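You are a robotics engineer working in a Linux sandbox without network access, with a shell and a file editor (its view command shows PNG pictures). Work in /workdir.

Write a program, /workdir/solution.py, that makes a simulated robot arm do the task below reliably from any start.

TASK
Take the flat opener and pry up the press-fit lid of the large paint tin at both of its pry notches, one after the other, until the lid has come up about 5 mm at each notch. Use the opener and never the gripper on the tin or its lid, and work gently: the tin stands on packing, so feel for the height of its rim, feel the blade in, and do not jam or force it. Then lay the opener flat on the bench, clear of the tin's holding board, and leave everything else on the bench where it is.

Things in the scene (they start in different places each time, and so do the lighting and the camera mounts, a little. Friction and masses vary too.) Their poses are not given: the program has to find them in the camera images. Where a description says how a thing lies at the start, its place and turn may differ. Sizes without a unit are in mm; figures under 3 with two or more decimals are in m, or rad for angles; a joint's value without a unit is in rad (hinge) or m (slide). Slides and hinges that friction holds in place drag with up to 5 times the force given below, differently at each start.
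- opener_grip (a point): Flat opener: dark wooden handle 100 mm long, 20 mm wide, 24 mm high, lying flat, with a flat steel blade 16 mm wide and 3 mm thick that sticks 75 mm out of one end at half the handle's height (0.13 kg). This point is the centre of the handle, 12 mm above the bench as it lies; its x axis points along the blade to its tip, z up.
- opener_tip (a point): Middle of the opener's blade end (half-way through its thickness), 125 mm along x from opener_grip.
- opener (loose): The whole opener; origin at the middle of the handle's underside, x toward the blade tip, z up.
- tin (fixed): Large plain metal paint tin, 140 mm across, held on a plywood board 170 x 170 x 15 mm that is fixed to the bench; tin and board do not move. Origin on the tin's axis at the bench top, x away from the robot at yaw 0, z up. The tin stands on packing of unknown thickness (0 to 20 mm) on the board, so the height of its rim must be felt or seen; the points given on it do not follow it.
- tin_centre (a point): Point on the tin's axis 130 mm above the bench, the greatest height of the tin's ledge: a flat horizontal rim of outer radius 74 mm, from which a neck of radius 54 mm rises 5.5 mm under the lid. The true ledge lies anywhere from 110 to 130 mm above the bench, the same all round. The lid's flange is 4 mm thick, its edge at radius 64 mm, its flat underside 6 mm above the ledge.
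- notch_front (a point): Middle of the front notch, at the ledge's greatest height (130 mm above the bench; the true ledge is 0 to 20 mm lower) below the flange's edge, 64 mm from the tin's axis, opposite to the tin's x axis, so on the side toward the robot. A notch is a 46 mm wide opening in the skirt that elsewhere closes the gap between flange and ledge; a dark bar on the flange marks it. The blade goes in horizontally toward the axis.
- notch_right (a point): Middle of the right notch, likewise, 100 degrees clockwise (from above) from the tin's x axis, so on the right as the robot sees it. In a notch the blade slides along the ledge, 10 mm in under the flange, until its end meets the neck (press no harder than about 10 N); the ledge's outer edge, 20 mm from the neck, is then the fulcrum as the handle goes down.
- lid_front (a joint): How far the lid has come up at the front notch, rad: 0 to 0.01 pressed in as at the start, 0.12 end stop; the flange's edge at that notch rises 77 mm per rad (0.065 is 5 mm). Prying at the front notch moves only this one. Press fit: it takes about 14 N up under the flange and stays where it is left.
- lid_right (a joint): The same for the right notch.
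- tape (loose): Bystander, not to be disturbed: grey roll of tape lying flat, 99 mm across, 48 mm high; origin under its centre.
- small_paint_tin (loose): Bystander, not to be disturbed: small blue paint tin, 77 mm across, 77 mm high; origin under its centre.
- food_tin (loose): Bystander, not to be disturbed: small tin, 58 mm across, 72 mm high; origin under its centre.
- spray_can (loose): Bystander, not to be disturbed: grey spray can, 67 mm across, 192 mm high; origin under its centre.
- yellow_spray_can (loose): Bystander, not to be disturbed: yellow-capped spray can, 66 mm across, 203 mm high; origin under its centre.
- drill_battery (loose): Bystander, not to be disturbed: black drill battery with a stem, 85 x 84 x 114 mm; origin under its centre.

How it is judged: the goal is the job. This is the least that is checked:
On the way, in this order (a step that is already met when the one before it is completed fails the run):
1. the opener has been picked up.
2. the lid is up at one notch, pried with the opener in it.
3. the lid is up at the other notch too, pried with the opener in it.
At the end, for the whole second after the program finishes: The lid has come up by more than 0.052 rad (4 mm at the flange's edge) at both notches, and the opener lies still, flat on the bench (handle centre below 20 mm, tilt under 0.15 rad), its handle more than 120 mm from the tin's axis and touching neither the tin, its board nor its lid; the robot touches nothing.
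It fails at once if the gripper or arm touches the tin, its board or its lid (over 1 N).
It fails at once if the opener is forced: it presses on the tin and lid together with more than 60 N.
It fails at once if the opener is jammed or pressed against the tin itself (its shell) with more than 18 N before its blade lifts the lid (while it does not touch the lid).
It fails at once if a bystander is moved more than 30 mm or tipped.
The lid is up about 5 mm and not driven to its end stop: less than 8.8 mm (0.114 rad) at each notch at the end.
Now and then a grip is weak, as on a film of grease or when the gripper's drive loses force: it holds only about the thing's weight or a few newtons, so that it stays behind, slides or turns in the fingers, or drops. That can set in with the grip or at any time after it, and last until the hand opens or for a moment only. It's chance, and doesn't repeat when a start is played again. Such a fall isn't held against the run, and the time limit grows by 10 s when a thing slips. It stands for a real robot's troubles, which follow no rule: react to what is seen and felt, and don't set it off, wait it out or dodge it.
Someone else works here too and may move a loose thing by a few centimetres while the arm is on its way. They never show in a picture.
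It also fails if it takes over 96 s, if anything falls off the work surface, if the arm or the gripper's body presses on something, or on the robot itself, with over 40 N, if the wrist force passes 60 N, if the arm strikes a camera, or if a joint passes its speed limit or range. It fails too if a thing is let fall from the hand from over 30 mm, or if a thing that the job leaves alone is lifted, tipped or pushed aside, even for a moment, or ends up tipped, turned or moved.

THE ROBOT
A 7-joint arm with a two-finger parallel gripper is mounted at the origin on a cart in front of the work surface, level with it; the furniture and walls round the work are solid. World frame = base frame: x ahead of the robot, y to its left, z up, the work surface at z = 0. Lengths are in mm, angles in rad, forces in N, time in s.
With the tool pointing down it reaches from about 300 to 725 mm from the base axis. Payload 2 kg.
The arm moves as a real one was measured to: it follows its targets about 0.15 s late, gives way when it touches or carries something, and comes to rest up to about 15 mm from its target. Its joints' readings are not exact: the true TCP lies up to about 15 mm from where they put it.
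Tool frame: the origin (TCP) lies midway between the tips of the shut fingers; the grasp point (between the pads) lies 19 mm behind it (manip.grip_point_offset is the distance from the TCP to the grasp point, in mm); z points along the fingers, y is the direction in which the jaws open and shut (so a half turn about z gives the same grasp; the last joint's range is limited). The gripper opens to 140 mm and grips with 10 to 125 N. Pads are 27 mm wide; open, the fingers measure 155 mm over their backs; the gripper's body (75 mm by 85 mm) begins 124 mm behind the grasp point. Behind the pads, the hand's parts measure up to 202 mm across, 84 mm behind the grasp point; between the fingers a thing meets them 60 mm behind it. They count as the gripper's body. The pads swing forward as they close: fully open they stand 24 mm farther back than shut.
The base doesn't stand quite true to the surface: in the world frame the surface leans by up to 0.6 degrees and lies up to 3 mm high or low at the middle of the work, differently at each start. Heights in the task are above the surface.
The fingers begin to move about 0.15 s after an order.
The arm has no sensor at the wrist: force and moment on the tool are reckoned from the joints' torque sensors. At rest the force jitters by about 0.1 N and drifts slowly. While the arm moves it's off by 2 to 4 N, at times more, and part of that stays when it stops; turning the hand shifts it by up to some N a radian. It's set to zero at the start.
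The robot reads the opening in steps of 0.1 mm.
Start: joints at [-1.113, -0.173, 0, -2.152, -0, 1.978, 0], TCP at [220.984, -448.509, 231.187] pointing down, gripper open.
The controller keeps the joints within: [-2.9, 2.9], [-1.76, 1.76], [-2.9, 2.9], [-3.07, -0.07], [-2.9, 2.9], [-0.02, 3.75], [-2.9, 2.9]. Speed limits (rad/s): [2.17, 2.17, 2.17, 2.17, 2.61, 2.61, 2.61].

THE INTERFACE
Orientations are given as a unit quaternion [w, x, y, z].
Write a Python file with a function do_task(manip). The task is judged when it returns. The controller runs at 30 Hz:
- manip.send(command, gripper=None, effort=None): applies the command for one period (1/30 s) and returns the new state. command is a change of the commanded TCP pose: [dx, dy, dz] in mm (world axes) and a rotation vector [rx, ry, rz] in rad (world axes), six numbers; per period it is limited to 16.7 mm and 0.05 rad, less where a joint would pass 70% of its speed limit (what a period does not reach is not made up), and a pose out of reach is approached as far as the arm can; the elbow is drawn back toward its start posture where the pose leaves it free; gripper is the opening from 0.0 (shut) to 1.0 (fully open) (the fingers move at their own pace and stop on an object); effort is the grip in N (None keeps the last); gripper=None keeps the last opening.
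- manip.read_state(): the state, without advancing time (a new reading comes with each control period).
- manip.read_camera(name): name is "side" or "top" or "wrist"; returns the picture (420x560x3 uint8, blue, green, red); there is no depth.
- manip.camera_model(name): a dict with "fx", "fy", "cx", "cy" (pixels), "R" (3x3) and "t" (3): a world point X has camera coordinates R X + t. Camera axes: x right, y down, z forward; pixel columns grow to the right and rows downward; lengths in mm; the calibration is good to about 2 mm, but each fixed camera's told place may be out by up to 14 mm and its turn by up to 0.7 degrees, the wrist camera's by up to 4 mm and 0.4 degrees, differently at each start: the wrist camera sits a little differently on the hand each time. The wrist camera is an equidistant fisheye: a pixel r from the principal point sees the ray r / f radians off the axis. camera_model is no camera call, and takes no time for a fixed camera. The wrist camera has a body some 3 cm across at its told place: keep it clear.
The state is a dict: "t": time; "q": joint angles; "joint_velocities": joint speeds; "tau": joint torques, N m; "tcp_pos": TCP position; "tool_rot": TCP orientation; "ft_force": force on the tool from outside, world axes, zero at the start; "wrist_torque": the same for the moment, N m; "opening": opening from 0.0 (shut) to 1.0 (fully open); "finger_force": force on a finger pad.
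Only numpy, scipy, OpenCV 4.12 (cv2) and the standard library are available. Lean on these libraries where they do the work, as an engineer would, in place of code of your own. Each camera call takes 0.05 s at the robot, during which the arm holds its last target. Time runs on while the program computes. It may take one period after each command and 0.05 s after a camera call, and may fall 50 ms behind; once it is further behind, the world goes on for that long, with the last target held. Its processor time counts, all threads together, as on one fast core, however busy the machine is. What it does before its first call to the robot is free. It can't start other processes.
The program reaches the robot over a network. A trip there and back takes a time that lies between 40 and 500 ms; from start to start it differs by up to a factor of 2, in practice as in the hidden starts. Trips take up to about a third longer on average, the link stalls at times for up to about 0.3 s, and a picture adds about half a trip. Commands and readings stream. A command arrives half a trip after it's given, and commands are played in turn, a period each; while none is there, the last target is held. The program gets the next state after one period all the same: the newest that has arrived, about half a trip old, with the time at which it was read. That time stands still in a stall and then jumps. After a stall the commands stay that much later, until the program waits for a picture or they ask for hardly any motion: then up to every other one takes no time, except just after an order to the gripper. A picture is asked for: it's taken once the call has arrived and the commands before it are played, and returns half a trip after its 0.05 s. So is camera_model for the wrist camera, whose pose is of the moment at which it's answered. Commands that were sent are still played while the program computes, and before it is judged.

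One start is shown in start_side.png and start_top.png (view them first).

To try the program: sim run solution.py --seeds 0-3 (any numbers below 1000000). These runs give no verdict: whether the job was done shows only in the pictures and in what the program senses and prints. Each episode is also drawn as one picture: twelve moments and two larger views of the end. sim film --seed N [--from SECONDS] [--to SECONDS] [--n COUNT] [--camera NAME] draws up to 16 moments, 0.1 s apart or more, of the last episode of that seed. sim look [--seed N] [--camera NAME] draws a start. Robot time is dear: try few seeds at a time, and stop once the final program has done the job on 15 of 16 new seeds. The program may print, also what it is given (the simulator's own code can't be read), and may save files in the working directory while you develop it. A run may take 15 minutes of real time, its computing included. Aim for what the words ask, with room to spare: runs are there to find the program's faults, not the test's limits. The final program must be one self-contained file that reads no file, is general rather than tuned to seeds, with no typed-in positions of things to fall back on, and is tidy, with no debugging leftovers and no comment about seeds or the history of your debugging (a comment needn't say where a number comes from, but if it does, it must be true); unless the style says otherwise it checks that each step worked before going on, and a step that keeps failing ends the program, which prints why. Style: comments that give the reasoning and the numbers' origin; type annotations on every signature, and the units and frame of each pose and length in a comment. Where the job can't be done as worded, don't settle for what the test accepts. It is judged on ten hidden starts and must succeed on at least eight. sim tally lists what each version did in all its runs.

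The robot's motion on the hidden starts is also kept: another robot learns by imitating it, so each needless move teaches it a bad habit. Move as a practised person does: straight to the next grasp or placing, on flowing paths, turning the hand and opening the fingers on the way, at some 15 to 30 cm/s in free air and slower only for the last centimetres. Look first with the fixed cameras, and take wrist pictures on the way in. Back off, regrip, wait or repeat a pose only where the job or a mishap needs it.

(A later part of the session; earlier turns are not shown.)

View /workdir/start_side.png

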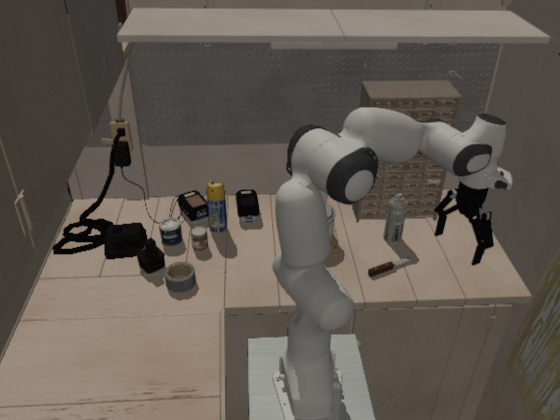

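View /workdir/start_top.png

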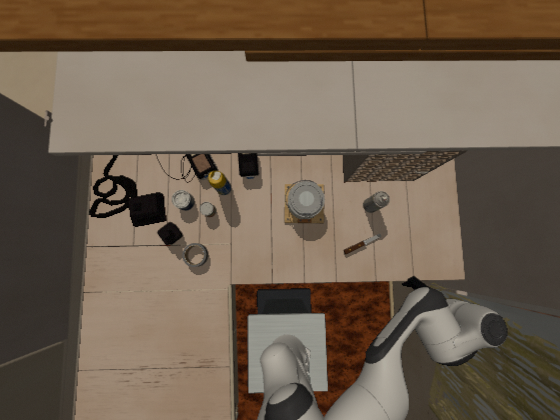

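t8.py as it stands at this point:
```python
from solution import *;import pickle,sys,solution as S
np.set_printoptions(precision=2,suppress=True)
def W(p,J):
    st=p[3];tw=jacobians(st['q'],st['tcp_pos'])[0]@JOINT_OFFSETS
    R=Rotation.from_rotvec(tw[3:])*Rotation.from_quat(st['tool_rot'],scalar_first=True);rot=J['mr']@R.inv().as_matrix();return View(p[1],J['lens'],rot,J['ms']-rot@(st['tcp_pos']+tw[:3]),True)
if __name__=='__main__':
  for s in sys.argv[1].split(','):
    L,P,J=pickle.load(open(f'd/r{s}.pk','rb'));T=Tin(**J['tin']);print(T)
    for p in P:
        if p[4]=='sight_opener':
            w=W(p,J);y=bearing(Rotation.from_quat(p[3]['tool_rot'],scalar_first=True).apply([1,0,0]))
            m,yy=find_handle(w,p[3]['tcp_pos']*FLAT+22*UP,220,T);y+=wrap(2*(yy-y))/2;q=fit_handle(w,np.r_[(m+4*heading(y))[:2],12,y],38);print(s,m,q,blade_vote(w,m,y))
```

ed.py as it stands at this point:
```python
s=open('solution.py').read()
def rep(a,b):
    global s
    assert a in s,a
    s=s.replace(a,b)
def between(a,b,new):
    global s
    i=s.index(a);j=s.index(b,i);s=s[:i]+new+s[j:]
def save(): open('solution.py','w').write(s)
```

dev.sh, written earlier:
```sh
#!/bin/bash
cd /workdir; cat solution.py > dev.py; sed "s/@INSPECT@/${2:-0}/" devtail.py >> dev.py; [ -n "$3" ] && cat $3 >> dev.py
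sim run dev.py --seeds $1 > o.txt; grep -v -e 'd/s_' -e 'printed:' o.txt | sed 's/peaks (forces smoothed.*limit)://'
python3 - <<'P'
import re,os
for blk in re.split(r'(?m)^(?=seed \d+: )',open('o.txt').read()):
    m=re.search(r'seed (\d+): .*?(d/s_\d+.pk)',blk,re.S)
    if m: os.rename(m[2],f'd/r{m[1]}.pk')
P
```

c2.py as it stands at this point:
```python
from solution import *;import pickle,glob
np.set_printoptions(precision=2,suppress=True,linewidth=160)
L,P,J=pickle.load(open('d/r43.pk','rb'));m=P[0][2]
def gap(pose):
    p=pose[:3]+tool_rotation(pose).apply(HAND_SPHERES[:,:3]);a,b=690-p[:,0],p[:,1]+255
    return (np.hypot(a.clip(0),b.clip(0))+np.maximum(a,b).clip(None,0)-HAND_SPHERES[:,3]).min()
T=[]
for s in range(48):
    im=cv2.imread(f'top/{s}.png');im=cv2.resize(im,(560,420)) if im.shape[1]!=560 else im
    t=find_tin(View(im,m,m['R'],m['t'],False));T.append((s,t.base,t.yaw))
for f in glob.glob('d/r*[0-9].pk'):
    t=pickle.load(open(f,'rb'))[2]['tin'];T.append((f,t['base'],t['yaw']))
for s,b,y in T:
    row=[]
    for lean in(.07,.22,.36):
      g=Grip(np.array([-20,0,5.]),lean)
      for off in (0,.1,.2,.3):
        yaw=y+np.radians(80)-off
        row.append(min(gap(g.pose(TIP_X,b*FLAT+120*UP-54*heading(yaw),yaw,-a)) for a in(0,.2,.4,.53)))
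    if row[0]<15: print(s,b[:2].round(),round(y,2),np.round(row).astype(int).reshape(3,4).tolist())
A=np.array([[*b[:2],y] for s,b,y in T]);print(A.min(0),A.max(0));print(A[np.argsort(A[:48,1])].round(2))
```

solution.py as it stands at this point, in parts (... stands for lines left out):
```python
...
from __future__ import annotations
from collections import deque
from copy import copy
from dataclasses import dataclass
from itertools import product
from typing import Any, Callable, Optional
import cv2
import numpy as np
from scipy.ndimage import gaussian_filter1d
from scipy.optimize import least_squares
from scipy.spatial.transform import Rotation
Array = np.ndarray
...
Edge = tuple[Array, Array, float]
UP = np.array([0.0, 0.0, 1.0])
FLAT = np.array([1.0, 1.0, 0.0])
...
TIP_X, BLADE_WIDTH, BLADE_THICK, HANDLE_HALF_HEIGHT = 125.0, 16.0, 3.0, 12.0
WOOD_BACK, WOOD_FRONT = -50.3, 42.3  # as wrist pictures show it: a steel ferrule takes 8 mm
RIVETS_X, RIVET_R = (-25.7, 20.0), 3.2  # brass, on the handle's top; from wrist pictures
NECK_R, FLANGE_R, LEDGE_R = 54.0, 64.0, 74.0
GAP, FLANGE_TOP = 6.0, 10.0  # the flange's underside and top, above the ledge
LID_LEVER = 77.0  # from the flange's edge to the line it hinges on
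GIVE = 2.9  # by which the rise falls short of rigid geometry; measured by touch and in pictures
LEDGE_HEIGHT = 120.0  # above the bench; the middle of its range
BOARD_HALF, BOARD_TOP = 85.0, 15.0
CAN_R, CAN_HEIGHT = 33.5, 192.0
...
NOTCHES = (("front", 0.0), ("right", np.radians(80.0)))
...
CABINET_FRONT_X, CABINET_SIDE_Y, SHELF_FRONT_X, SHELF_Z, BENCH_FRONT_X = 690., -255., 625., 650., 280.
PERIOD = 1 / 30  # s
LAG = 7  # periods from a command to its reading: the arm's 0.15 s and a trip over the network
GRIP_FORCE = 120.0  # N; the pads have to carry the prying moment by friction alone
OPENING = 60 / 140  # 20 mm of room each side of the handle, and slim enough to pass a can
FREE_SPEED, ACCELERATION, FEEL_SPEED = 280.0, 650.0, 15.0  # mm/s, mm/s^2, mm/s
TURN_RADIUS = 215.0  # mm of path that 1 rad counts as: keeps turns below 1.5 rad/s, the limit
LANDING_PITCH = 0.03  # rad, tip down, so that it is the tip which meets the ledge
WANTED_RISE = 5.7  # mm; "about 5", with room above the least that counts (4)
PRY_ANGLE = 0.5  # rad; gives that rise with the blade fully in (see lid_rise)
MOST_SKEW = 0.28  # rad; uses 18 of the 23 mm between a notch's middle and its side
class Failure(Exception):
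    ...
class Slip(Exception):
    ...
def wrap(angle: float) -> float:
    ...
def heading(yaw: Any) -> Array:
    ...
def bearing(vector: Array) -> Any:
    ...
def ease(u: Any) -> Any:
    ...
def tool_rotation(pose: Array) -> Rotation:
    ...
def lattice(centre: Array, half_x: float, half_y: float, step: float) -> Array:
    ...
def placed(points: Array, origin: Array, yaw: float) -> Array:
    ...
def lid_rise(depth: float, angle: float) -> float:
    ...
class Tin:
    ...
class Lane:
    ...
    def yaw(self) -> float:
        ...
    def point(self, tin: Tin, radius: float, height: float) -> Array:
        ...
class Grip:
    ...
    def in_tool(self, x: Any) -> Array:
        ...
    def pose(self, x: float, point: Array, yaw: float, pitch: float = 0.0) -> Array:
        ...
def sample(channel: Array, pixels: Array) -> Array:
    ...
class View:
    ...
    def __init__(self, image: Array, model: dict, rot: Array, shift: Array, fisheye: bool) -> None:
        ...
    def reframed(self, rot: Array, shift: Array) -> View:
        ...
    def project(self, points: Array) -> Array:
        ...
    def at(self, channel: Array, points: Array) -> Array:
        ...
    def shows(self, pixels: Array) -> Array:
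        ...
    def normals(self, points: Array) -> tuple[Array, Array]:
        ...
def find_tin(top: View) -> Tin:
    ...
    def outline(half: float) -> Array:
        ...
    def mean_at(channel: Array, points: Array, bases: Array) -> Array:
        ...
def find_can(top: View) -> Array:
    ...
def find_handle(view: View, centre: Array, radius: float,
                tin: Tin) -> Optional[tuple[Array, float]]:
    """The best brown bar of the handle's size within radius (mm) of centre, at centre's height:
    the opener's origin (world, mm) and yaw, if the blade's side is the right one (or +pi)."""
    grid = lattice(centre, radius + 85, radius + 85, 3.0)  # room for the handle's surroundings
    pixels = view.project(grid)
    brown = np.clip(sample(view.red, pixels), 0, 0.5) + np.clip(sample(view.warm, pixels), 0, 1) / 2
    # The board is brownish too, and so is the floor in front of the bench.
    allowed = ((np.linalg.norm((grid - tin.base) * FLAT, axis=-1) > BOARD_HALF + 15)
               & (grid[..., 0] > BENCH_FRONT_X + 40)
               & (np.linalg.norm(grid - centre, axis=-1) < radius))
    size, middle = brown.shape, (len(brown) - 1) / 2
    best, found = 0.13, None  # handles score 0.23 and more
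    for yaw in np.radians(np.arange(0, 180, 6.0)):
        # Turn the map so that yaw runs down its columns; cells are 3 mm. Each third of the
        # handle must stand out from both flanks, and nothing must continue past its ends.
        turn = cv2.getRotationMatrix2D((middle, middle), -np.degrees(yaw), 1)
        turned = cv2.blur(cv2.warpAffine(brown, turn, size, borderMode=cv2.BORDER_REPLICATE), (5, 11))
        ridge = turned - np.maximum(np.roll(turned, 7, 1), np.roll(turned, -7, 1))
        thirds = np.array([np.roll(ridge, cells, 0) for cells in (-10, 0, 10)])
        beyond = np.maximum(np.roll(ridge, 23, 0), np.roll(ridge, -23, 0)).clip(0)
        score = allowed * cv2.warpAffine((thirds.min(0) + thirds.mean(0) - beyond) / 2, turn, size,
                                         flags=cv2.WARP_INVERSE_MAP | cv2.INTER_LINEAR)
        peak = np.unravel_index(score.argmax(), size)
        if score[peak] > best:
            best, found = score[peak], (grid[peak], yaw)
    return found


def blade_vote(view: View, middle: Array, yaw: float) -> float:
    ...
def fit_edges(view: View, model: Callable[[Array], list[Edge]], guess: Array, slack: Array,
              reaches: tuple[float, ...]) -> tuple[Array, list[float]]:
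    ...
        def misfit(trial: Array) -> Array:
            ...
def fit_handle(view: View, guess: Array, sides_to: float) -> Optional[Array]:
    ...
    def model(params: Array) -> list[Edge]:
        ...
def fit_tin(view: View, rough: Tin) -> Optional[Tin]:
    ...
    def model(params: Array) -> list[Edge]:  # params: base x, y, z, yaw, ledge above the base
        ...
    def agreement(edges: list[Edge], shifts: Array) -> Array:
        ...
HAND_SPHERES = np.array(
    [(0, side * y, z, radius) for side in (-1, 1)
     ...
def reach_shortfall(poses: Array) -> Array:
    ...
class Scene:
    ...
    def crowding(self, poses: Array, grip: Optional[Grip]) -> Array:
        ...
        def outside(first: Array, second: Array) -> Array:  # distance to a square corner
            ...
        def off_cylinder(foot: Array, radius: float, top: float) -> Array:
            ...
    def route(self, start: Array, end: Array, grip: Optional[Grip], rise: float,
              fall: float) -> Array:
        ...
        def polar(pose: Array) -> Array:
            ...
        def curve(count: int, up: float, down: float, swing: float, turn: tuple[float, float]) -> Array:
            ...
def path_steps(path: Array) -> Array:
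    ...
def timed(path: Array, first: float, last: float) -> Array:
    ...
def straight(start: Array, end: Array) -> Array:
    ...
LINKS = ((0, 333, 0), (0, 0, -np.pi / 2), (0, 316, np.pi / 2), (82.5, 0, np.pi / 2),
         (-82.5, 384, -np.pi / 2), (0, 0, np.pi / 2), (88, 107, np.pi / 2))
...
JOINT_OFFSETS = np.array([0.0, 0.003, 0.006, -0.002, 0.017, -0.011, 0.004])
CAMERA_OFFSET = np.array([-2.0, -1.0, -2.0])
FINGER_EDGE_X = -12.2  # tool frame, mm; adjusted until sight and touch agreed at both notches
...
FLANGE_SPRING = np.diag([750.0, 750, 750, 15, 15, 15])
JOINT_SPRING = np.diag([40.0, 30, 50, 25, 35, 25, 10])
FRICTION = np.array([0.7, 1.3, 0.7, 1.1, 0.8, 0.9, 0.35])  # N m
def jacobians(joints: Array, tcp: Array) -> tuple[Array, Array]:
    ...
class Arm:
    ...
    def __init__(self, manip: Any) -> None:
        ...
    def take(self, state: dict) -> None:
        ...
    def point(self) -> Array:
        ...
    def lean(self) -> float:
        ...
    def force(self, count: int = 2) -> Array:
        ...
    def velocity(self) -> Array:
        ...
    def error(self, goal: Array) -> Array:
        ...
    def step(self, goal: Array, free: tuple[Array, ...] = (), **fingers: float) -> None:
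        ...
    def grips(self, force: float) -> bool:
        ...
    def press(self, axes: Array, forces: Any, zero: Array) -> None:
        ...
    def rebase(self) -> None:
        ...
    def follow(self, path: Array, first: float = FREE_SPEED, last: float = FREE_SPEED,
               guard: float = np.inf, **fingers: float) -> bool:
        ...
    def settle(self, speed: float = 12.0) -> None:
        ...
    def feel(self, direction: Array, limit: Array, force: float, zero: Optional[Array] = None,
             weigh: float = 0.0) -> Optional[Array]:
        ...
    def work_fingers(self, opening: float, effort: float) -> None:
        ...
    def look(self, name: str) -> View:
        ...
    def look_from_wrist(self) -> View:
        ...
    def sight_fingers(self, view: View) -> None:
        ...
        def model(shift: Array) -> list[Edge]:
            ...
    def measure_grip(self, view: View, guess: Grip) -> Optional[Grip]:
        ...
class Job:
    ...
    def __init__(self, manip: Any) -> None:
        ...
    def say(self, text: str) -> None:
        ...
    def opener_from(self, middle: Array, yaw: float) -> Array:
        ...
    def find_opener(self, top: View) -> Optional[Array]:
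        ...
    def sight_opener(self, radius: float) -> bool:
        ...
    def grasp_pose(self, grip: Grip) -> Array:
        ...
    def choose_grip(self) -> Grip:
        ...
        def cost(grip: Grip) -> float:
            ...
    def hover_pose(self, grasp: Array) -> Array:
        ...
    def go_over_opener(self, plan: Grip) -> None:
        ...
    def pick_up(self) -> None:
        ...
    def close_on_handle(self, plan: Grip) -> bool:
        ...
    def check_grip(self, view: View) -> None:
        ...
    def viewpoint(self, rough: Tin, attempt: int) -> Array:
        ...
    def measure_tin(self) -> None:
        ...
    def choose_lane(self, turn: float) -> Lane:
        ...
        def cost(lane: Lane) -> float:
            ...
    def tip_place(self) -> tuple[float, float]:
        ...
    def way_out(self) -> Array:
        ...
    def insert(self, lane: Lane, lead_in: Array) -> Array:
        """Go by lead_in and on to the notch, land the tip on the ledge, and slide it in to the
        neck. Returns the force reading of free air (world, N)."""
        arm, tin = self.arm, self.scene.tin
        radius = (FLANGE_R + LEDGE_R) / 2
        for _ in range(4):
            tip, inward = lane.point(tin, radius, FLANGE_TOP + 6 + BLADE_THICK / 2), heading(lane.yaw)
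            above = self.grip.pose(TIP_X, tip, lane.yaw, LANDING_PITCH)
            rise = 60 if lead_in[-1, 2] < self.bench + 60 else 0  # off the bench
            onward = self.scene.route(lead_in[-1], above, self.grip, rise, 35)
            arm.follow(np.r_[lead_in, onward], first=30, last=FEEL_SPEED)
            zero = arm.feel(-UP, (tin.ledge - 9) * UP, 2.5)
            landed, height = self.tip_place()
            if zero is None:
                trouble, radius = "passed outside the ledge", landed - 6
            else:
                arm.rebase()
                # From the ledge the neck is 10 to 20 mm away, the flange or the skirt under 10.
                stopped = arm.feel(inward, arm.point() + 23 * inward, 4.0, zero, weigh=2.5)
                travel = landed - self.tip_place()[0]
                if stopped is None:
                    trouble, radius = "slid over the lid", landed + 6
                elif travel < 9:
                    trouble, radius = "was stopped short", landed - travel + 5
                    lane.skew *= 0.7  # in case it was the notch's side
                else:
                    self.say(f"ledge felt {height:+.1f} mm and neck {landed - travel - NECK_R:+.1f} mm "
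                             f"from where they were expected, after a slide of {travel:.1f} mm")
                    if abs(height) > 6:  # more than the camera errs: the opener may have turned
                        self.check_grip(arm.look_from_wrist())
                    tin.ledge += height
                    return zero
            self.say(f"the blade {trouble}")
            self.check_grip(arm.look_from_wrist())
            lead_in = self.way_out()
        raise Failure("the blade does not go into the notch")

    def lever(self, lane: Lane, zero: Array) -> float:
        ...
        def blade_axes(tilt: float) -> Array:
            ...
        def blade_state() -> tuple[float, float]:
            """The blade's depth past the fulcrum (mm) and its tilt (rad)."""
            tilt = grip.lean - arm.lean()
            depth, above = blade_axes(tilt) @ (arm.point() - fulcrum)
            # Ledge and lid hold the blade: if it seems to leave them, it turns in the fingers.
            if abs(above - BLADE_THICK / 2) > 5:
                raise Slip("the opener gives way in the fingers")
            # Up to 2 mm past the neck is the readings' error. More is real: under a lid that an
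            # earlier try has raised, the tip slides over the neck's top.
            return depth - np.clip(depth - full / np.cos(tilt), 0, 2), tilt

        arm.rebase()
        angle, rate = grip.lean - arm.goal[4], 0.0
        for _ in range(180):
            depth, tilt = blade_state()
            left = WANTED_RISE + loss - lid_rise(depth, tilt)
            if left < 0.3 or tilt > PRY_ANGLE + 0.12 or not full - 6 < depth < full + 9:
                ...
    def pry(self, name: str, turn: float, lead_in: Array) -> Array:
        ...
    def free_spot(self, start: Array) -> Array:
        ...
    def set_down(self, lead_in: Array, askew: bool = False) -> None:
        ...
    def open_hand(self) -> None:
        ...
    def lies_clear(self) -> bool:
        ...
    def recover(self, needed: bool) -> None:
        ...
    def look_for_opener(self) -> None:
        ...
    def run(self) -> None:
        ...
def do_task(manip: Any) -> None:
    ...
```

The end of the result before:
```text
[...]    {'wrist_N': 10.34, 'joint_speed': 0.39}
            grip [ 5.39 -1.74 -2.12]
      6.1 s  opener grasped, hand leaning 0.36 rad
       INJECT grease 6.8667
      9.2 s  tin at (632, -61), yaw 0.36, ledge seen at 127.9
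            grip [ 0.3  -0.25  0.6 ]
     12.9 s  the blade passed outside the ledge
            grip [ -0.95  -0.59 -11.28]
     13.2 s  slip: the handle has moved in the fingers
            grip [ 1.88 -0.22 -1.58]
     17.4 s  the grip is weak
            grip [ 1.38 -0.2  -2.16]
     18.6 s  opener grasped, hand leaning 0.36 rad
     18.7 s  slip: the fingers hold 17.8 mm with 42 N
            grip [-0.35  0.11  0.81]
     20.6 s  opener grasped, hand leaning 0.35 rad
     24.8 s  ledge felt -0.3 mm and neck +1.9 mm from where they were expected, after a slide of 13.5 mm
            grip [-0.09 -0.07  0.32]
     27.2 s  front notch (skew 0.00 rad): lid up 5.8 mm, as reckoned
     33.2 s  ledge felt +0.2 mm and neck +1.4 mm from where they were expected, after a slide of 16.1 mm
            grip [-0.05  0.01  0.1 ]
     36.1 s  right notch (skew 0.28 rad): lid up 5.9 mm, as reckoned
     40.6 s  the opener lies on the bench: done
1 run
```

```bash
cd /workdir && python3 - <<'P'
import pickle,cv2,numpy as np
L,P,J=pickle.load(open('d/r119.pk','rb'));W=[p for p in P if p[0]=='wrist'];print([(p[4],round(p[3]['t'],1),round(p[3]['opening']*140,1),round(p[3]['tcp_pos'][2])) for p in W])
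ims=[cv2.resize(p[1][70:320,150:390],None,fx=2,fy=2,interpolation=cv2.INTER_CUBIC) for p in W][2:10]
cv2.imwrite('m.png',np.vstack([np.hstack(ims[:4]),np.hstack(ims[4:8])]))
P
```

View /workdir/m.png

```text
[('sight_opener', 2.5, 60.0, 112), ('close_on_handle', 4.3, 14.4, 7), ('sight_opener', 6.8, 60.0, 158), ('sight_opener', 8.5, 60.0, 110), ('close_on_handle', 10.3, 18.0, 7), ('sight_opener', 12.2, 60.0, 109), ('close_on_handle', 13.8, 17.9, 8), ('measure_tin', 15.7, 17.9, 174), ('close_on_handle', 19.5, 17.9, 8), ('sight_opener', 21.2, 60.0, 109), ('close_on_handle', 22.8, 17.9, 7), ('sight_opener', 24.5, 60.0, 111), ('close_on_handle', 26.2, 17.9, 7), ('sight_opener', 28.0, 60.0, 112), ('close_on_handle', 29.8, 17.9, 7)]
```

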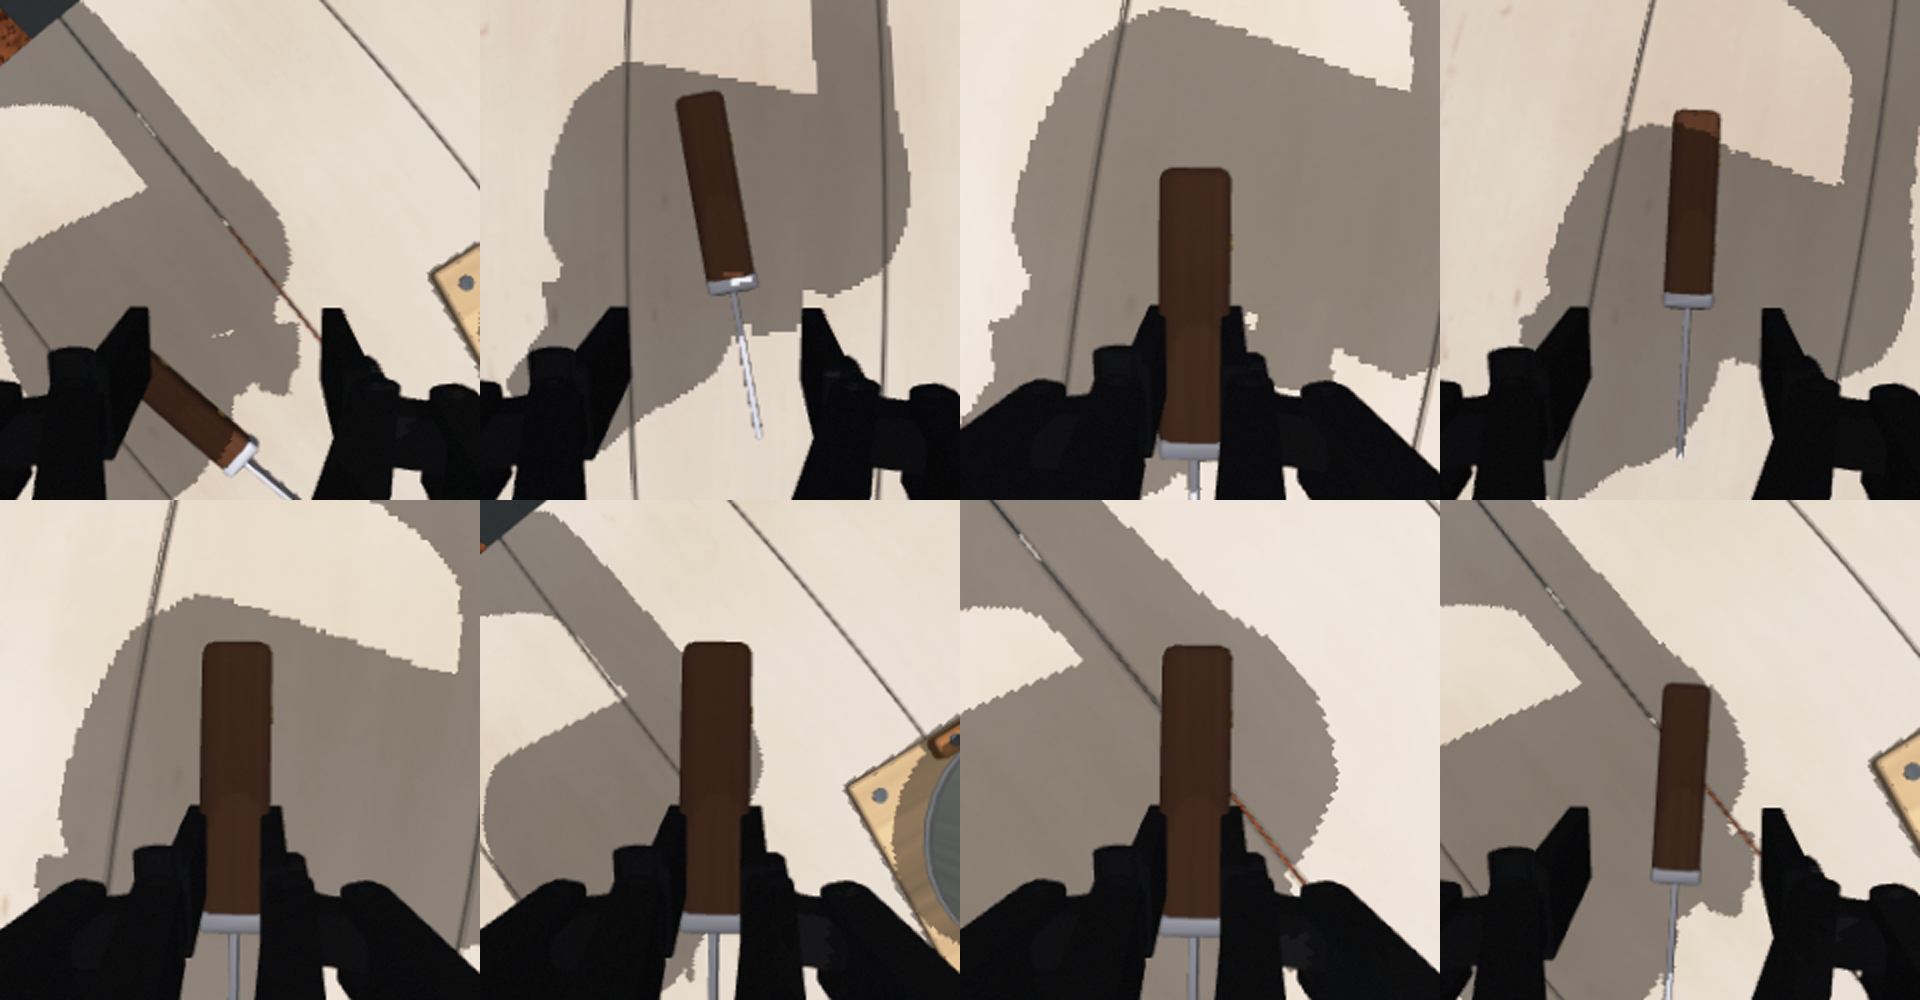

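```bash
cd /workdir && awk 'length>104{print FNR": "length}' solution.py; python3 -m pyflakes solution.py; md5sum solution.py; sim run solution.py --seeds 300-307 | sed 's/peaks (forces smoothed.*limit)://; s/ from where they were expected//' | grep -v -e printed: -e drawn
```

```text
353584874fa4d0529152e314e151cbed  solution.py
seed 300: ran (27.24 s, 0.36 s of it while the program computed)
   {'wrist_N': 8.75, 'joint_speed': 0.51}; upsets: ['opener was moved 15 mm at 1.8 s']
      4.5 s  opener grasped, hand leaning 0.22 rad
      6.8 s  tin at (588, -37), yaw -0.45, ledge seen at 113.6
     11.7 s  ledge felt -1.8 mm and neck +0.4 mm, after a slide of 13.5 mm
     14.1 s  front notch (skew 0.00 rad): lid up 5.6 mm, as reckoned
     19.5 s  ledge felt +0.9 mm and neck -0.3 mm, after a slide of 15.5 mm
     21.8 s  right notch (skew 0.00 rad): lid up 5.8 mm, as reckoned
     25.9 s  the opener lies on the bench: done
seed 301: ran (41.94 s, 0.51 s of it while the program computed)
   {'wrist_N': 9.85, 'joint_speed': 0.42}; upsets: ['opener was moved 23 mm at 1.2 s']
      4.1 s  opener grasped, hand leaning 0.21 rad
      6.4 s  tin at (540, 41), yaw 0.50, ledge seen at 107.4
     11.0 s  ledge felt +2.5 mm and neck -0.7 mm, after a slide of 15.4 mm
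     13.3 s  slip: the handle has moved in the fingers
     17.8 s  opener grasped, hand leaning 0.22 rad
     21.9 s  ledge felt -1.0 mm and neck -1.3 mm, after a slide of 15.0 mm
     23.7 s  front notch (skew 0.00 rad): lid up 6.0 mm, as reckoned
     29.5 s  ledge felt +0.2 mm and neck -1.4 mm, after a slide of 16.7 mm
     32.1 s  right notch (skew 0.00 rad): lid up 5.9 mm, as reckoned
     40.4 s  the opener lies on the bench: done
seed 302: ran (28.23 s, 0.35 s of it while the program computed)
   {'wrist_N': 8.79, 'joint_speed': 0.48}; upsets: ['opener was moved 35 mm at 2.5 s']
      5.6 s  opener grasped, hand leaning 0.21 rad
      7.9 s  tin at (543, 76), yaw -0.12, ledge seen at 122.9
     12.1 s  ledge felt +3.3 mm and neck +1.5 mm, after a slide of 12.9 mm
     14.4 s  front notch (skew 0.07 rad): lid up 5.6 mm, as reckoned
     19.9 s  ledge felt +0.7 mm and neck +1.9 mm, after a slide of 13.3 mm
     22.8 s  right notch (skew 0.00 rad): lid up 6.0 mm, as reckoned
     26.9 s  the opener lies on the bench: done
seed 303: ran (38.63 s, 0.27 s of it while the program computed)
   {'wrist_N': 10.91, 'joint_speed': 0.49}
      4.1 s  opener grasped, hand leaning 0.30 rad
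      5.9 s  tin at (500, -56), yaw -0.61, ledge seen at 114.2
     10.6 s  ledge felt -0.9 mm and neck +0.8 mm, after a slide of 15.1 mm
     12.9 s  slip: the handle has moved in the fingers
     18.1 s  opener grasped, hand leaning 0.30 rad
     23.0 s  ledge felt -1.0 mm and neck -0.2 mm, after a slide of 15.6 mm
     24.9 s  front notch (skew 0.07 rad): lid up 6.4 mm, as reckoned
     30.6 s  ledge felt +0.3 mm and neck +1.1 mm, after a slide of 14.8 mm
     32.9 s  right notch (skew 0.00 rad): lid up 5.8 mm, as reckoned
     37.2 s  the opener lies on the bench: done
seed 304: ran (28.78 s, 0.17 s of it while the program computed)
   {'wrist_N': 8.87, 'joint_speed': 0.44}
      5.5 s  opener grasped, hand leaning 0.37 rad
      8.3 s  tin at (529, 31), yaw 0.01, ledge seen at 118.7
     13.0 s  ledge felt -2.3 mm and neck +0.1 mm, after a slide of 14.3 mm
     15.3 s  front notch (skew 0.07 rad): lid up 5.8 mm, as reckoned
     21.0 s  ledge felt -0.3 mm and neck +0.3 mm, after a slide of 15.2 mm
     23.2 s  right notch (skew 0.00 rad): lid up 5.8 mm, as reckoned
     27.4 s  the opener lies on the bench: done
seed 305: ran (29.5 s, 0.34 s of it while the program computed)
   {'wrist_N': 9.25, 'joint_speed': 0.54}; upsets: ['opener was moved 32 mm at 1.4 s']
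      5.2 s  the grip is weak
      6.4 s  opener grasped, hand leaning 0.21 rad
      9.5 s  tin at (562, 44), yaw -0.38, ledge seen at 109.9
     13.9 s  ledge felt -0.7 mm and neck -0.3 mm, after a slide of 15.4 mm
     16.1 s  front notch (skew 0.00 rad): lid up 5.7 mm, as reckoned
     21.8 s  ledge felt -0.7 mm and neck -0.5 mm, after a slide of 15.5 mm
     24.1 s  right notch (skew 0.00 rad): lid up 5.8 mm, as reckoned
     28.2 s  the opener lies on the bench: done
seed 306: ran (28.86 s, 0.53 s of it while the program computed)
   {'wrist_N': 10.51, 'joint_speed': 0.34}; upsets: ['opener was moved 31 mm at 1.0 s']
      5.2 s  opener grasped, hand leaning 0.22 rad
      7.3 s  tin at (533, 89), yaw 0.61, ledge seen at 114.7
     12.3 s  ledge felt -2.9 mm and neck +0.5 mm, after a slide of 14.1 mm
     14.6 s  front notch (skew 0.00 rad): lid up 5.6 mm, as reckoned
     20.7 s  ledge felt +0.2 mm and neck -0.8 mm, after a slide of 16.1 mm
     23.4 s  right notch (skew 0.00 rad): lid up 5.8 mm, as reckoned
     27.5 s  the opener lies on the bench: done
seed 307: ran (31.8 s, 0.58 s of it while the program computed)
   {'wrist_N': 9.95, 'joint_speed': 0.59}
      6.2 s  opener grasped, hand leaning 0.22 rad
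      9.7 s  tin at (565, 14), yaw 0.22, ledge seen at 118.0
     15.2 s  ledge felt -4.1 mm and neck -0.2 mm, after a slide of 14.2 mm
     17.9 s  front notch (skew 0.00 rad): lid up 5.7 mm, as reckoned
     23.7 s  ledge felt -0.7 mm and neck +1.6 mm, after a slide of 12.8 mm
     26.0 s  right notch (skew 0.00 rad): lid up 5.6 mm, as reckoned
     30.4 s  the opener lies on the bench: done
8 run
```

```bash
cd /workdir && ./dev.sh 301,303 1 | grep -v -e drawn; python3 gt.py 301,303; python3 - <<'P'
import pickle,cv2,numpy as np
rows=[]
for s in (301,303):
    L,P,J=pickle.load(open(f'd/r{s}.pk','rb'));W=[p for p in P if p[0]=='wrist'];print([(p[4],round(p[3]['t'],1)) for p in P])
    a=[p for p in W if p[4]=='close_on_handle'][0];b=[p for p in W if p[4]=='lever'][0];c=[p for p in W if p[4]=='sight_opener'][-1]
    rows.append(np.hstack([cv2.resize(p[1][90:300,160:380],(560,535),interpolation=cv2.INTER_CUBIC) for p in(a,b)]+[cv2.resize(c[1],(713,535))]))
cv2.imwrite('m3.png',np.vstack(rows))
P
```

View /workdir/m3.png

```text
seed 301: ran (33.08 s, 0.23 s of it while the program computed)
   {'wrist_N': 9.61, 'joint_speed': 0.35}; upsets: ['opener was moved 23 mm at 1.1 s']
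            grip [ 1.39 -0.89  1.06]
      3.9 s  opener grasped, hand leaning 0.21 rad
      6.1 s  tin at (540, 41), yaw 0.50, ledge seen at 107.4
            grip [-0.    0.12  0.41]
     10.5 s  ledge felt +0.8 mm and neck -1.3 mm from where they were expected, after a slide of 16.1 mm
            grip [-0.13  0.19  0.55]
     12.8 s  front notch (skew 0.00 rad): lid up 5.7 mm, as reckoned
     18.3 s  ledge felt -0.0 mm and neck -1.3 mm from where they were expected, after a slide of 16.5 mm
            grip [-0.03  0.32  0.37]
     20.5 s  right notch (skew 0.00 rad): lid up 5.8 mm, as reckoned
     28.9 s  the opener lies on the bench: done
seed 303: ran (29.35 s, 0.18 s of it while the program computed)
   {'wrist_N': 10.66, 'joint_speed': 0.46}
            grip [4.04 2.31 0.55]
      4.0 s  opener grasped, hand leaning 0.30 rad
      5.9 s  tin at (500, -56), yaw -0.61, ledge seen at 114.2
            grip [ 0.02 -0.02  0.28]
     10.8 s  ledge felt -2.6 mm and neck -0.1 mm from where they were expected, after a slide of 15.7 mm
            grip [ 0.01 -0.06  0.51]
     13.1 s  front notch (skew 0.07 rad): lid up 5.7 mm, as reckoned
     18.5 s  ledge felt +0.6 mm and neck +1.1 mm from where they were expected, after a slide of 14.8 mm
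            grip [0.01 0.07 0.39]
     20.7 s  right notch (skew 0.00 rad): lid up 5.8 mm, as reckoned
     25.1 s  the opener lies on the bench: done
2 run
301  measure_tin [ 1.24 -0.2   0.47] [0.9  1.   0.9  0.95] do_task [6.46 5.23 3.39] [0.8  1.   0.88 1.  ] lidN,maxF [[144.0, 9.1], [117.0, 8.1]]
303  measure_tin [ 0.73 -0.15  0.47] [0.9  0.97 0.9  1.  ] do_task [6.25 6.18 3.79] [0.88 1.   0.95 1.  ] lidN,maxF [[165.0, 9.1], [135.0, 9.2]]
[('__init__', 0.1), ('find_opener', 0.4), ('sight_opener', 2.1), ('close_on_handle', 3.9), ('measure_tin', 6.1), ('lever', 12.8), ('lever', 20.5), ('sight_opener', 24.6), ('look_for_opener', 24.8), ('look_for_opener', 29.2), ('find_opener', 29.4), ('do_task', 31.8)]
[('__init__', 0.2), ('find_opener', 0.4), ('sight_opener', 2.3), ('close_on_handle', 4.0), ('measure_tin', 5.9), ('lever', 13.1), ('lever', 20.7), ('sight_opener', 25.1), ('do_task', 28.0)]
```

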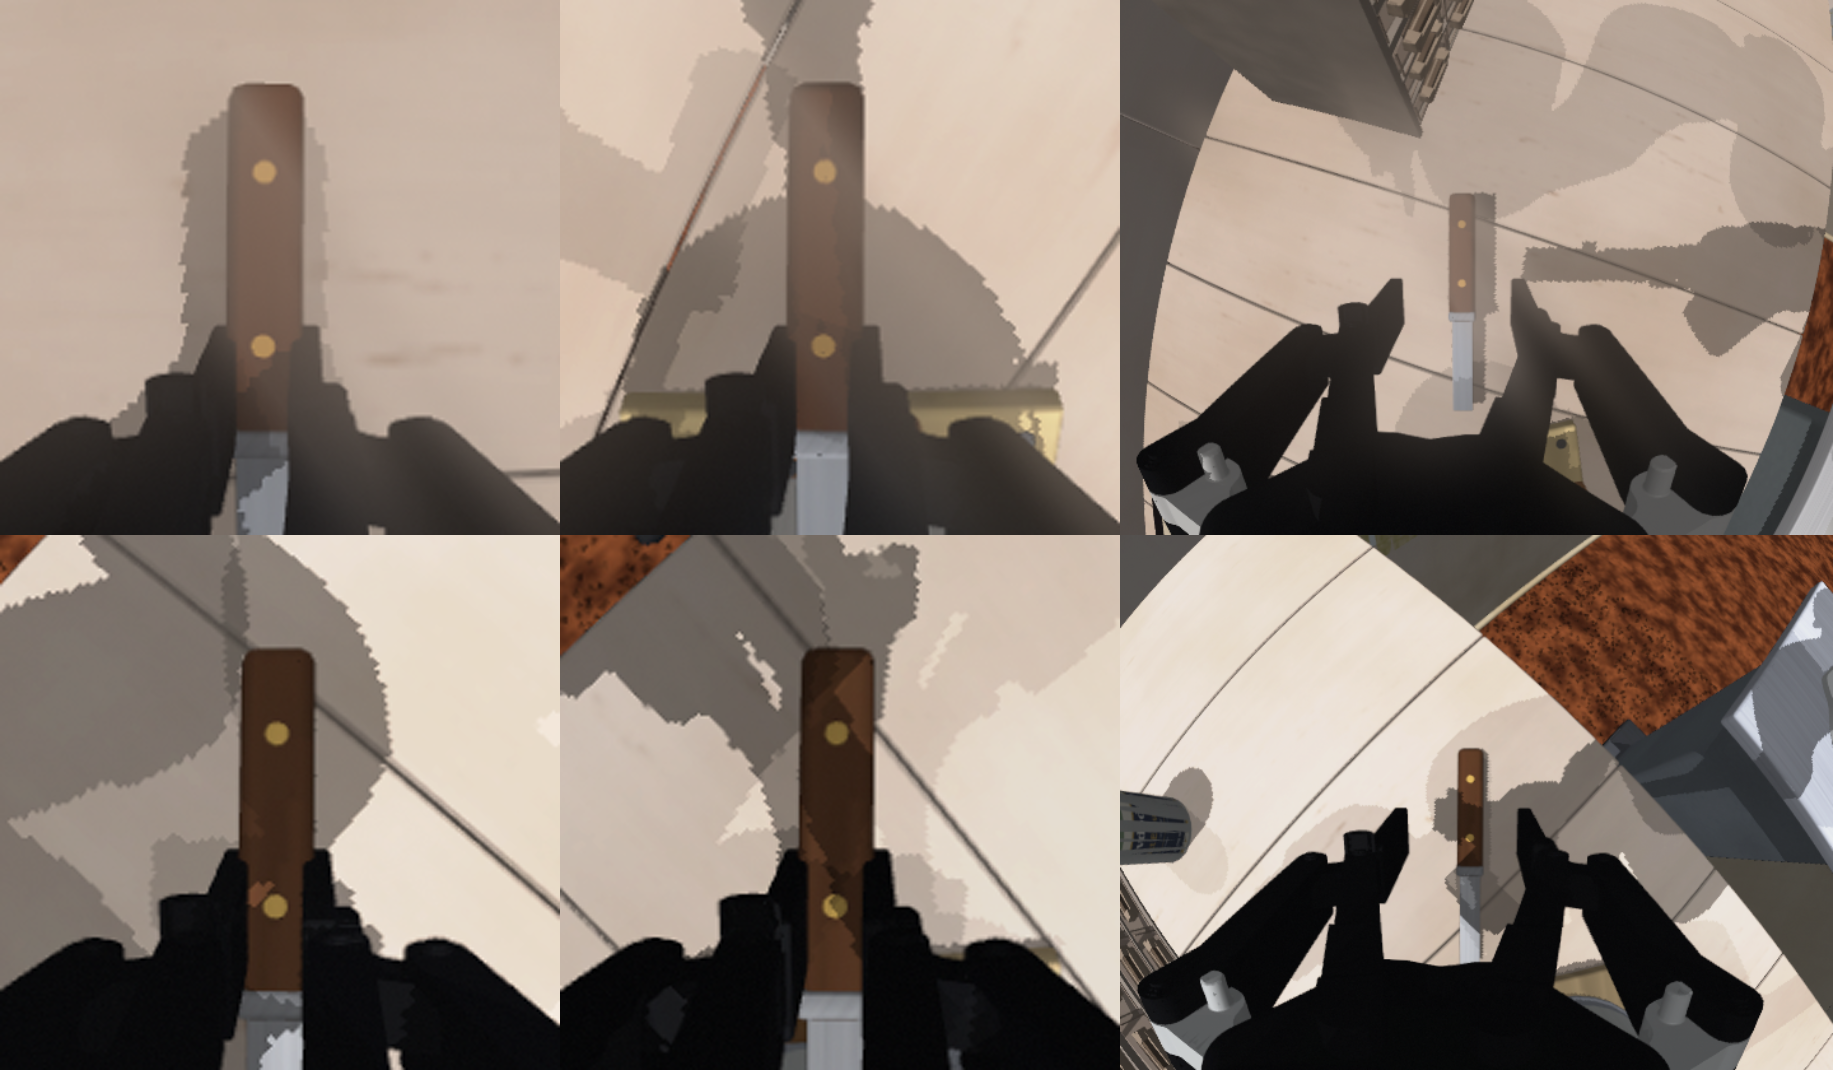

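```bash
cd /workdir && cat > c6.py <<'P'
import re,glob
src=open('solution.py').read().replace("best, found = 0.13, None","best, found = 0.0, None").replace("    return found\n","    return found,best\n")
import types,sys;S=types.ModuleType('S2');sys.modules['S2']=S;exec(src,S.__dict__)
from t8 import *
out=[]
for f in sorted(glob.glob('d/r*[0-9].pk')):
    L,P,J=pickle.load(open(f,'rb'));T=Tin(**J['tin'])
    for p in P:
        if p[4]!='sight_opener':continue
        w=W(p,J);y=bearing(Rotation.from_quat(p[3]['tool_rot'],scalar_first=True).apply([1,0,0]))
        (m,yy),b=S.find_handle(w,p[3]['tcp_pos']*FLAT+22*UP,220,T);y+=wrap(2*(yy-y))/2;q=fit_handle(w,np.r_[(m+4*heading(y))[:2],12,y],38)
        im=p[1].copy();px=w.project(placed(np.array([[-60,-25,0],[60,-25,0],[60,25,0],[-60,25,0.]]),m,y)).astype(np.int32)
        mask=cv2.fillPoly(np.zeros(im.shape[:2],np.uint8),[px],255);w2=View(cv2.inpaint(im,mask,3,cv2.INPAINT_TELEA),J['lens'],w.rot,w.shift,True)
        out.append((round(float(b),3),f[3:-3],q is not None,round(float(S.find_handle(w2,p[3]['tcp_pos']*FLAT+22*UP,220,T)[1]),3)))
out.sort();print(out[:14]);print('no fit',[o for o in out if not o[2]]);print('decoys',sorted(o[3] for o in out)[::-1][:14],len(out))
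P
python3 c6.py
cat > inj.py <<'P'

_cg=Job.check_grip;_N=[0]
def _cg2(s,v):
    if _sys._getframe(1).f_code.co_name=='lever':
        _N[0]+=1
        if _N[0] in(1,3): raise Slip('forced')
    _cg(s,v)
Job.check_grip=_cg2
P
./dev.sh 303,121,122 1 inj.py | grep -v -e drawn -e 'grip \['; python3 gt.py 303,121,122; python3 v6.py 303,121,122
```

View /workdir/m.png

```text
seed 303: ran (52.51 s, 0.26 s of it while the program computed)
   {'wrist_N': 10.74, 'joint_speed': 0.49}
      4.1 s  opener grasped, hand leaning 0.30 rad
      5.9 s  tin at (500, -56), yaw -0.61, ledge seen at 114.2
     11.0 s  ledge felt -2.5 mm and neck -0.2 mm from where they were expected, after a slide of 15.8 mm
     13.3 s  slip: forced
     18.6 s  opener grasped, hand leaning 0.30 rad
     23.2 s  ledge felt +0.8 mm and neck -0.1 mm from where they were expected, after a slide of 15.9 mm
     25.1 s  front notch (skew 0.07 rad): lid up 6.2 mm, as reckoned
     31.2 s  ledge felt -0.3 mm and neck +0.9 mm from where they were expected, after a slide of 14.8 mm
     33.5 s  slip: forced
     37.8 s  opener grasped, hand leaning 0.30 rad
     41.6 s  ledge felt +1.0 mm and neck +0.9 mm from where they were expected, after a slide of 12.0 mm
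     43.5 s  right notch (skew 0.00 rad): lid up 6.1 mm, as reckoned
     48.0 s  the opener lies on the bench: done
seed 121: ran (54.69 s, 0.52 s of it while the program computed)
   {'wrist_N': 9.39, 'joint_speed': 0.43}; upsets: ['opener was moved 15 mm at 2.7 s']
      5.3 s  opener grasped, hand leaning 0.29 rad
      7.9 s  tin at (640, -27), yaw -0.25, ledge seen at 117.8
     12.4 s  ledge felt -1.0 mm and neck -0.4 mm from where they were expected, after a slide of 15.2 mm
     14.9 s  slip: forced
     20.1 s  opener grasped, hand leaning 0.30 rad
     25.1 s  ledge felt -1.7 mm and neck -0.3 mm from where they were expected, after a slide of 15.5 mm
     27.1 s  front notch (skew 0.00 rad): lid up 6.0 mm, as reckoned
     32.6 s  ledge felt +0.2 mm and neck +1.5 mm from where they were expected, after a slide of 13.6 mm
     35.1 s  slip: forced
     39.8 s  opener grasped, hand leaning 0.32 rad
     43.9 s  ledge felt -0.1 mm and neck +1.5 mm from where they were expected, after a slide of 13.0 mm
     45.8 s  right notch (skew 0.00 rad): lid up 5.7 mm, as reckoned
     50.4 s  the opener lies on the bench: done
seed 122: ran (53.63 s, 0.48 s of it while the program computed)
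   {'wrist_N': 8.87, 'joint_speed': 0.41}; upsets: ['opener was moved 25 mm at 2.0 s']
      5.9 s  opener grasped, hand leaning 0.30 rad
      9.1 s  tin at (582, 33), yaw 0.19, ledge seen at 111.5
     13.5 s  ledge felt +0.5 mm and neck +1.0 mm from where they were expected, after a slide of 13.5 mm
     15.8 s  slip: forced
     20.5 s  opener grasped, hand leaning 0.31 rad
     24.9 s  ledge felt -2.4 mm and neck +1.4 mm from where they were expected, after a slide of 13.0 mm
     26.8 s  front notch (skew 0.00 rad): lid up 6.1 mm, as reckoned
     32.1 s  ledge felt +0.9 mm and neck +0.8 mm from where they were expected, after a slide of 14.4 mm
     34.3 s  slip: forced
     38.7 s  opener grasped, hand leaning 0.31 rad
     42.8 s  ledge felt +1.3 mm and neck +0.2 mm from where they were expected, after a slide of 13.5 mm
     44.8 s  right notch (skew 0.00 rad): lid up 6.0 mm, as reckoned
     49.4 s  the opener lies on the bench: done
3 run
303  measure_tin [ 0.85 -0.05  0.5 ] [0.9  0.97 0.9  1.  ] do_task [7.97 6.7  4.44] [0.88 1.   0.88 1.  ] lidN,maxF [[167.0, 9.4], [85.0, 8.8], [131.0, 7.9], [60.0, 7.7]]
121  measure_tin [ 0.19 -0.03  0.26] [0.85 0.95 0.8  1.  ] do_task [7.24 5.71 3.83] [0.88 1.   0.85 1.  ] lidN,maxF [[125.0, 9.6], [74.0, 8.4], [105.0, 10.8], [76.0, 8.5]]
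122  measure_tin [0.45 0.14 0.46] [0.88 1.   0.95 1.  ] do_task [6.84 6.72 3.95] [0.9 1.  0.9 1. ] lidN,maxF [[129.0, 8.6], [65.0, 9.5], [93.0, 9.4], [71.0, 8.7]]
D 0.2870172535559241
Traceback (most recent call last):
  File "/workdir/c6.py", line 11, in <module>
    (m,yy),b=S.find_handle(w,p[3]['tcp_pos']*FLAT+22*UP,220,T);y+=wrap(2*(yy-y))/2;q=fit_handle(w,np.r_[(m+4*heading(y))[:2],12,y],38)
    ^^^^^^
ValueError: too many values to unpack (expected 2)
```

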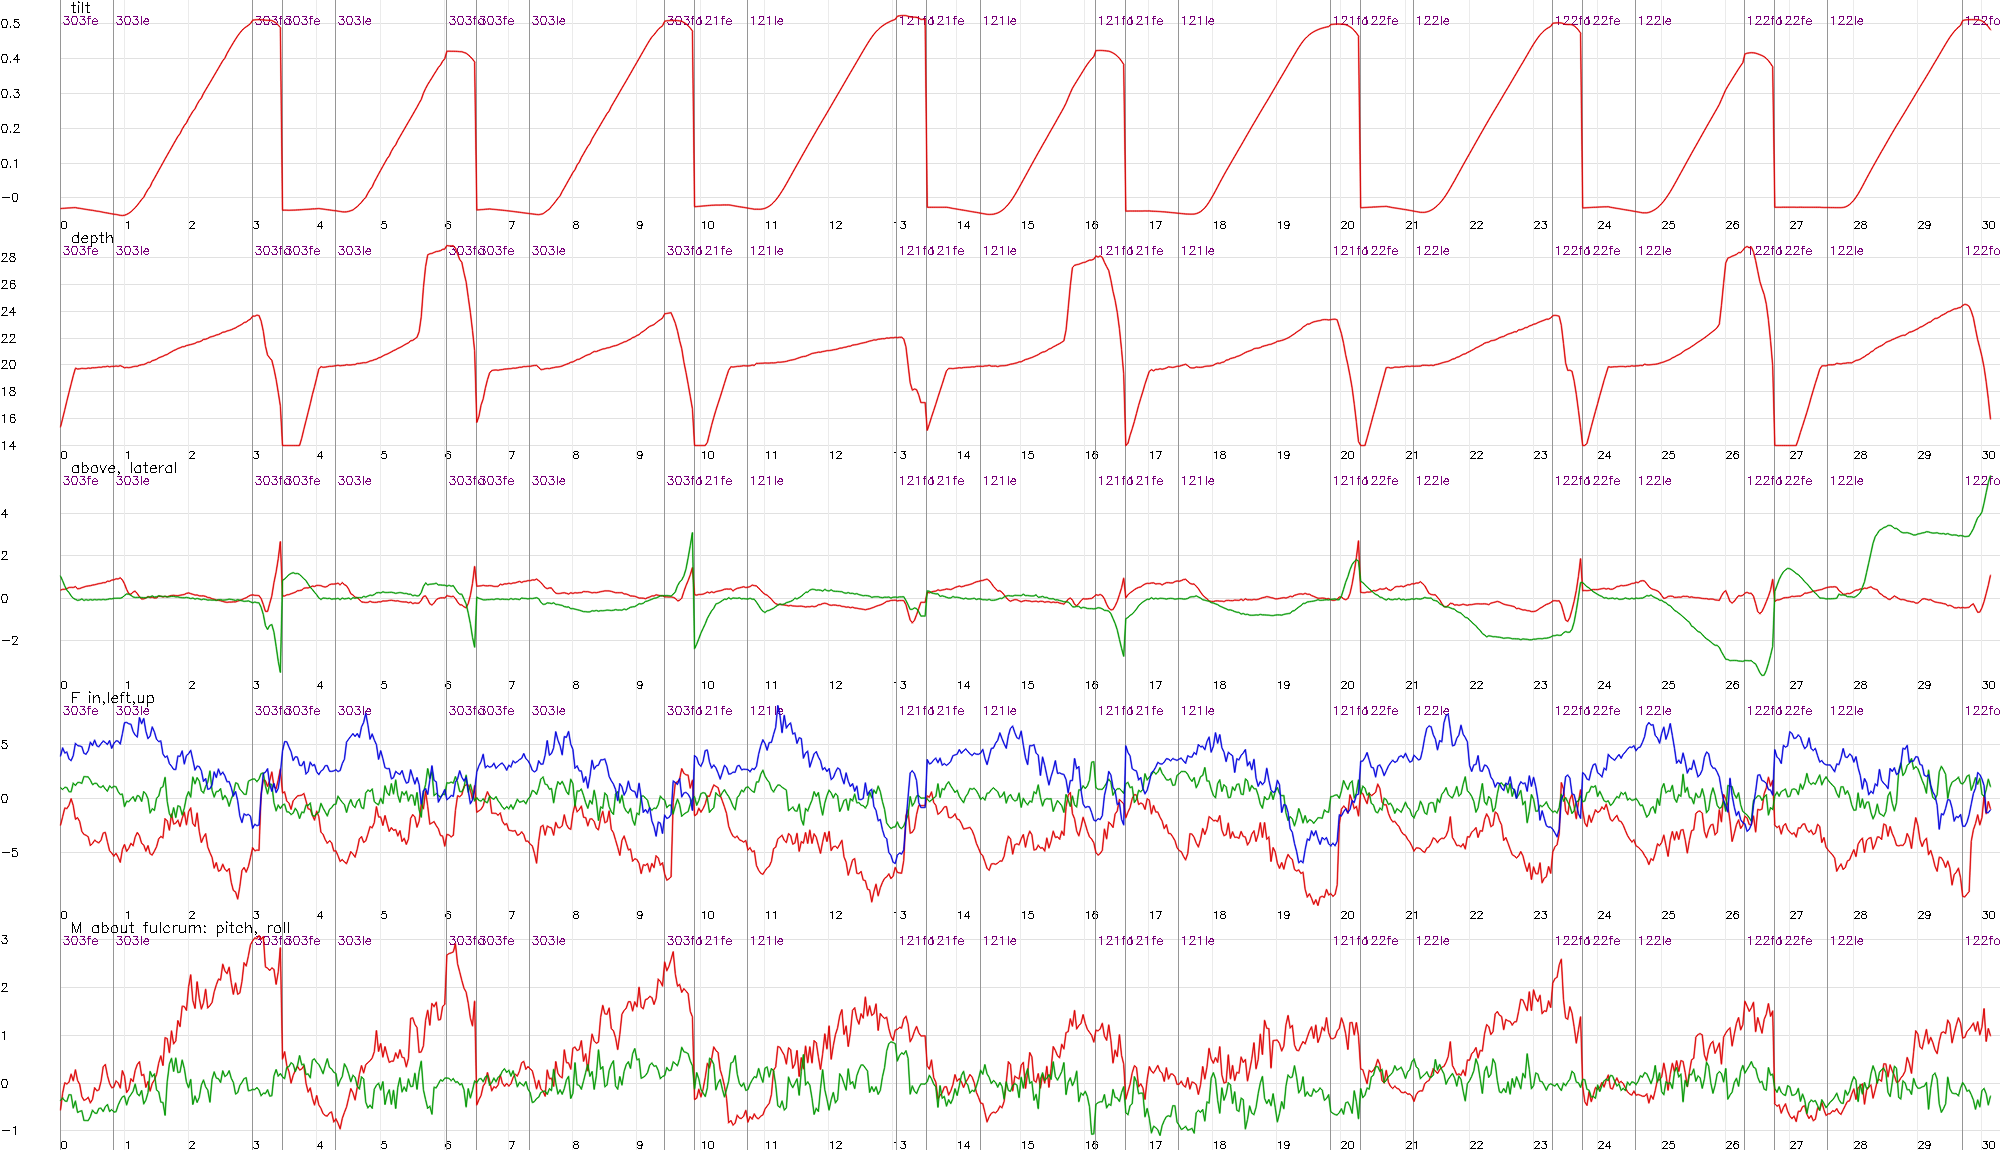

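```bash
cd /workdir && sed -i 's/S=types/S2=types/; s/\]=S;exec(src,S\./]=S2;exec(src,S2./; s/S\.find_handle/S2.find_handle/g' c6.py && python3 c6.py; python3 - <<'P'
from ed import *
rep('''            # Up to 2 mm past the neck is the readings' error. More is real: under a lid that an
            # earlier try has raised, the tip slides over the neck's top.
            return depth - np.clip(depth - full / np.cos(tilt), 0, 2), tilt
''','''            # Up to 2.5 mm past the neck is the readings' error. More is real and counts in full:
            # under a lid that an earlier try has raised, the tip slides over the neck's top.
            return depth - np.interp(depth - full / np.cos(tilt), [0, 2.5, 4], [0, 2.5, 0]), tilt
''')
rep("not full - 6 < depth < full + 9:","not full - 6 < depth < full + 11:")
save()
P
```

```text
[(0.116, '301', True, 0.049), (0.189, '9', True, 0.034), (0.19, '1', True, 0.059), (0.202, '103', True, 0.063), (0.209, '1', True, 0.067), (0.211, '100', True, 0.034), (0.22, '14', True, 0.14), (0.236, '100', True, 0.027), (0.252, '14', True, 0.166), (0.26, '9', True, 0.021), (0.261, '9', True, 0.03), (0.274, '1', True, 0.131), (0.276, '111', True, 0.132), (0.282, '103', True, 0.062)]
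no fit [(0.352, '119', False, 0.063), (0.542, '119', False, 0.07)]
decoys [0.166, 0.16, 0.15, 0.147, 0.145, 0.142, 0.14, 0.139, 0.139, 0.137, 0.137, 0.134, 0.134, 0.132] 110
```

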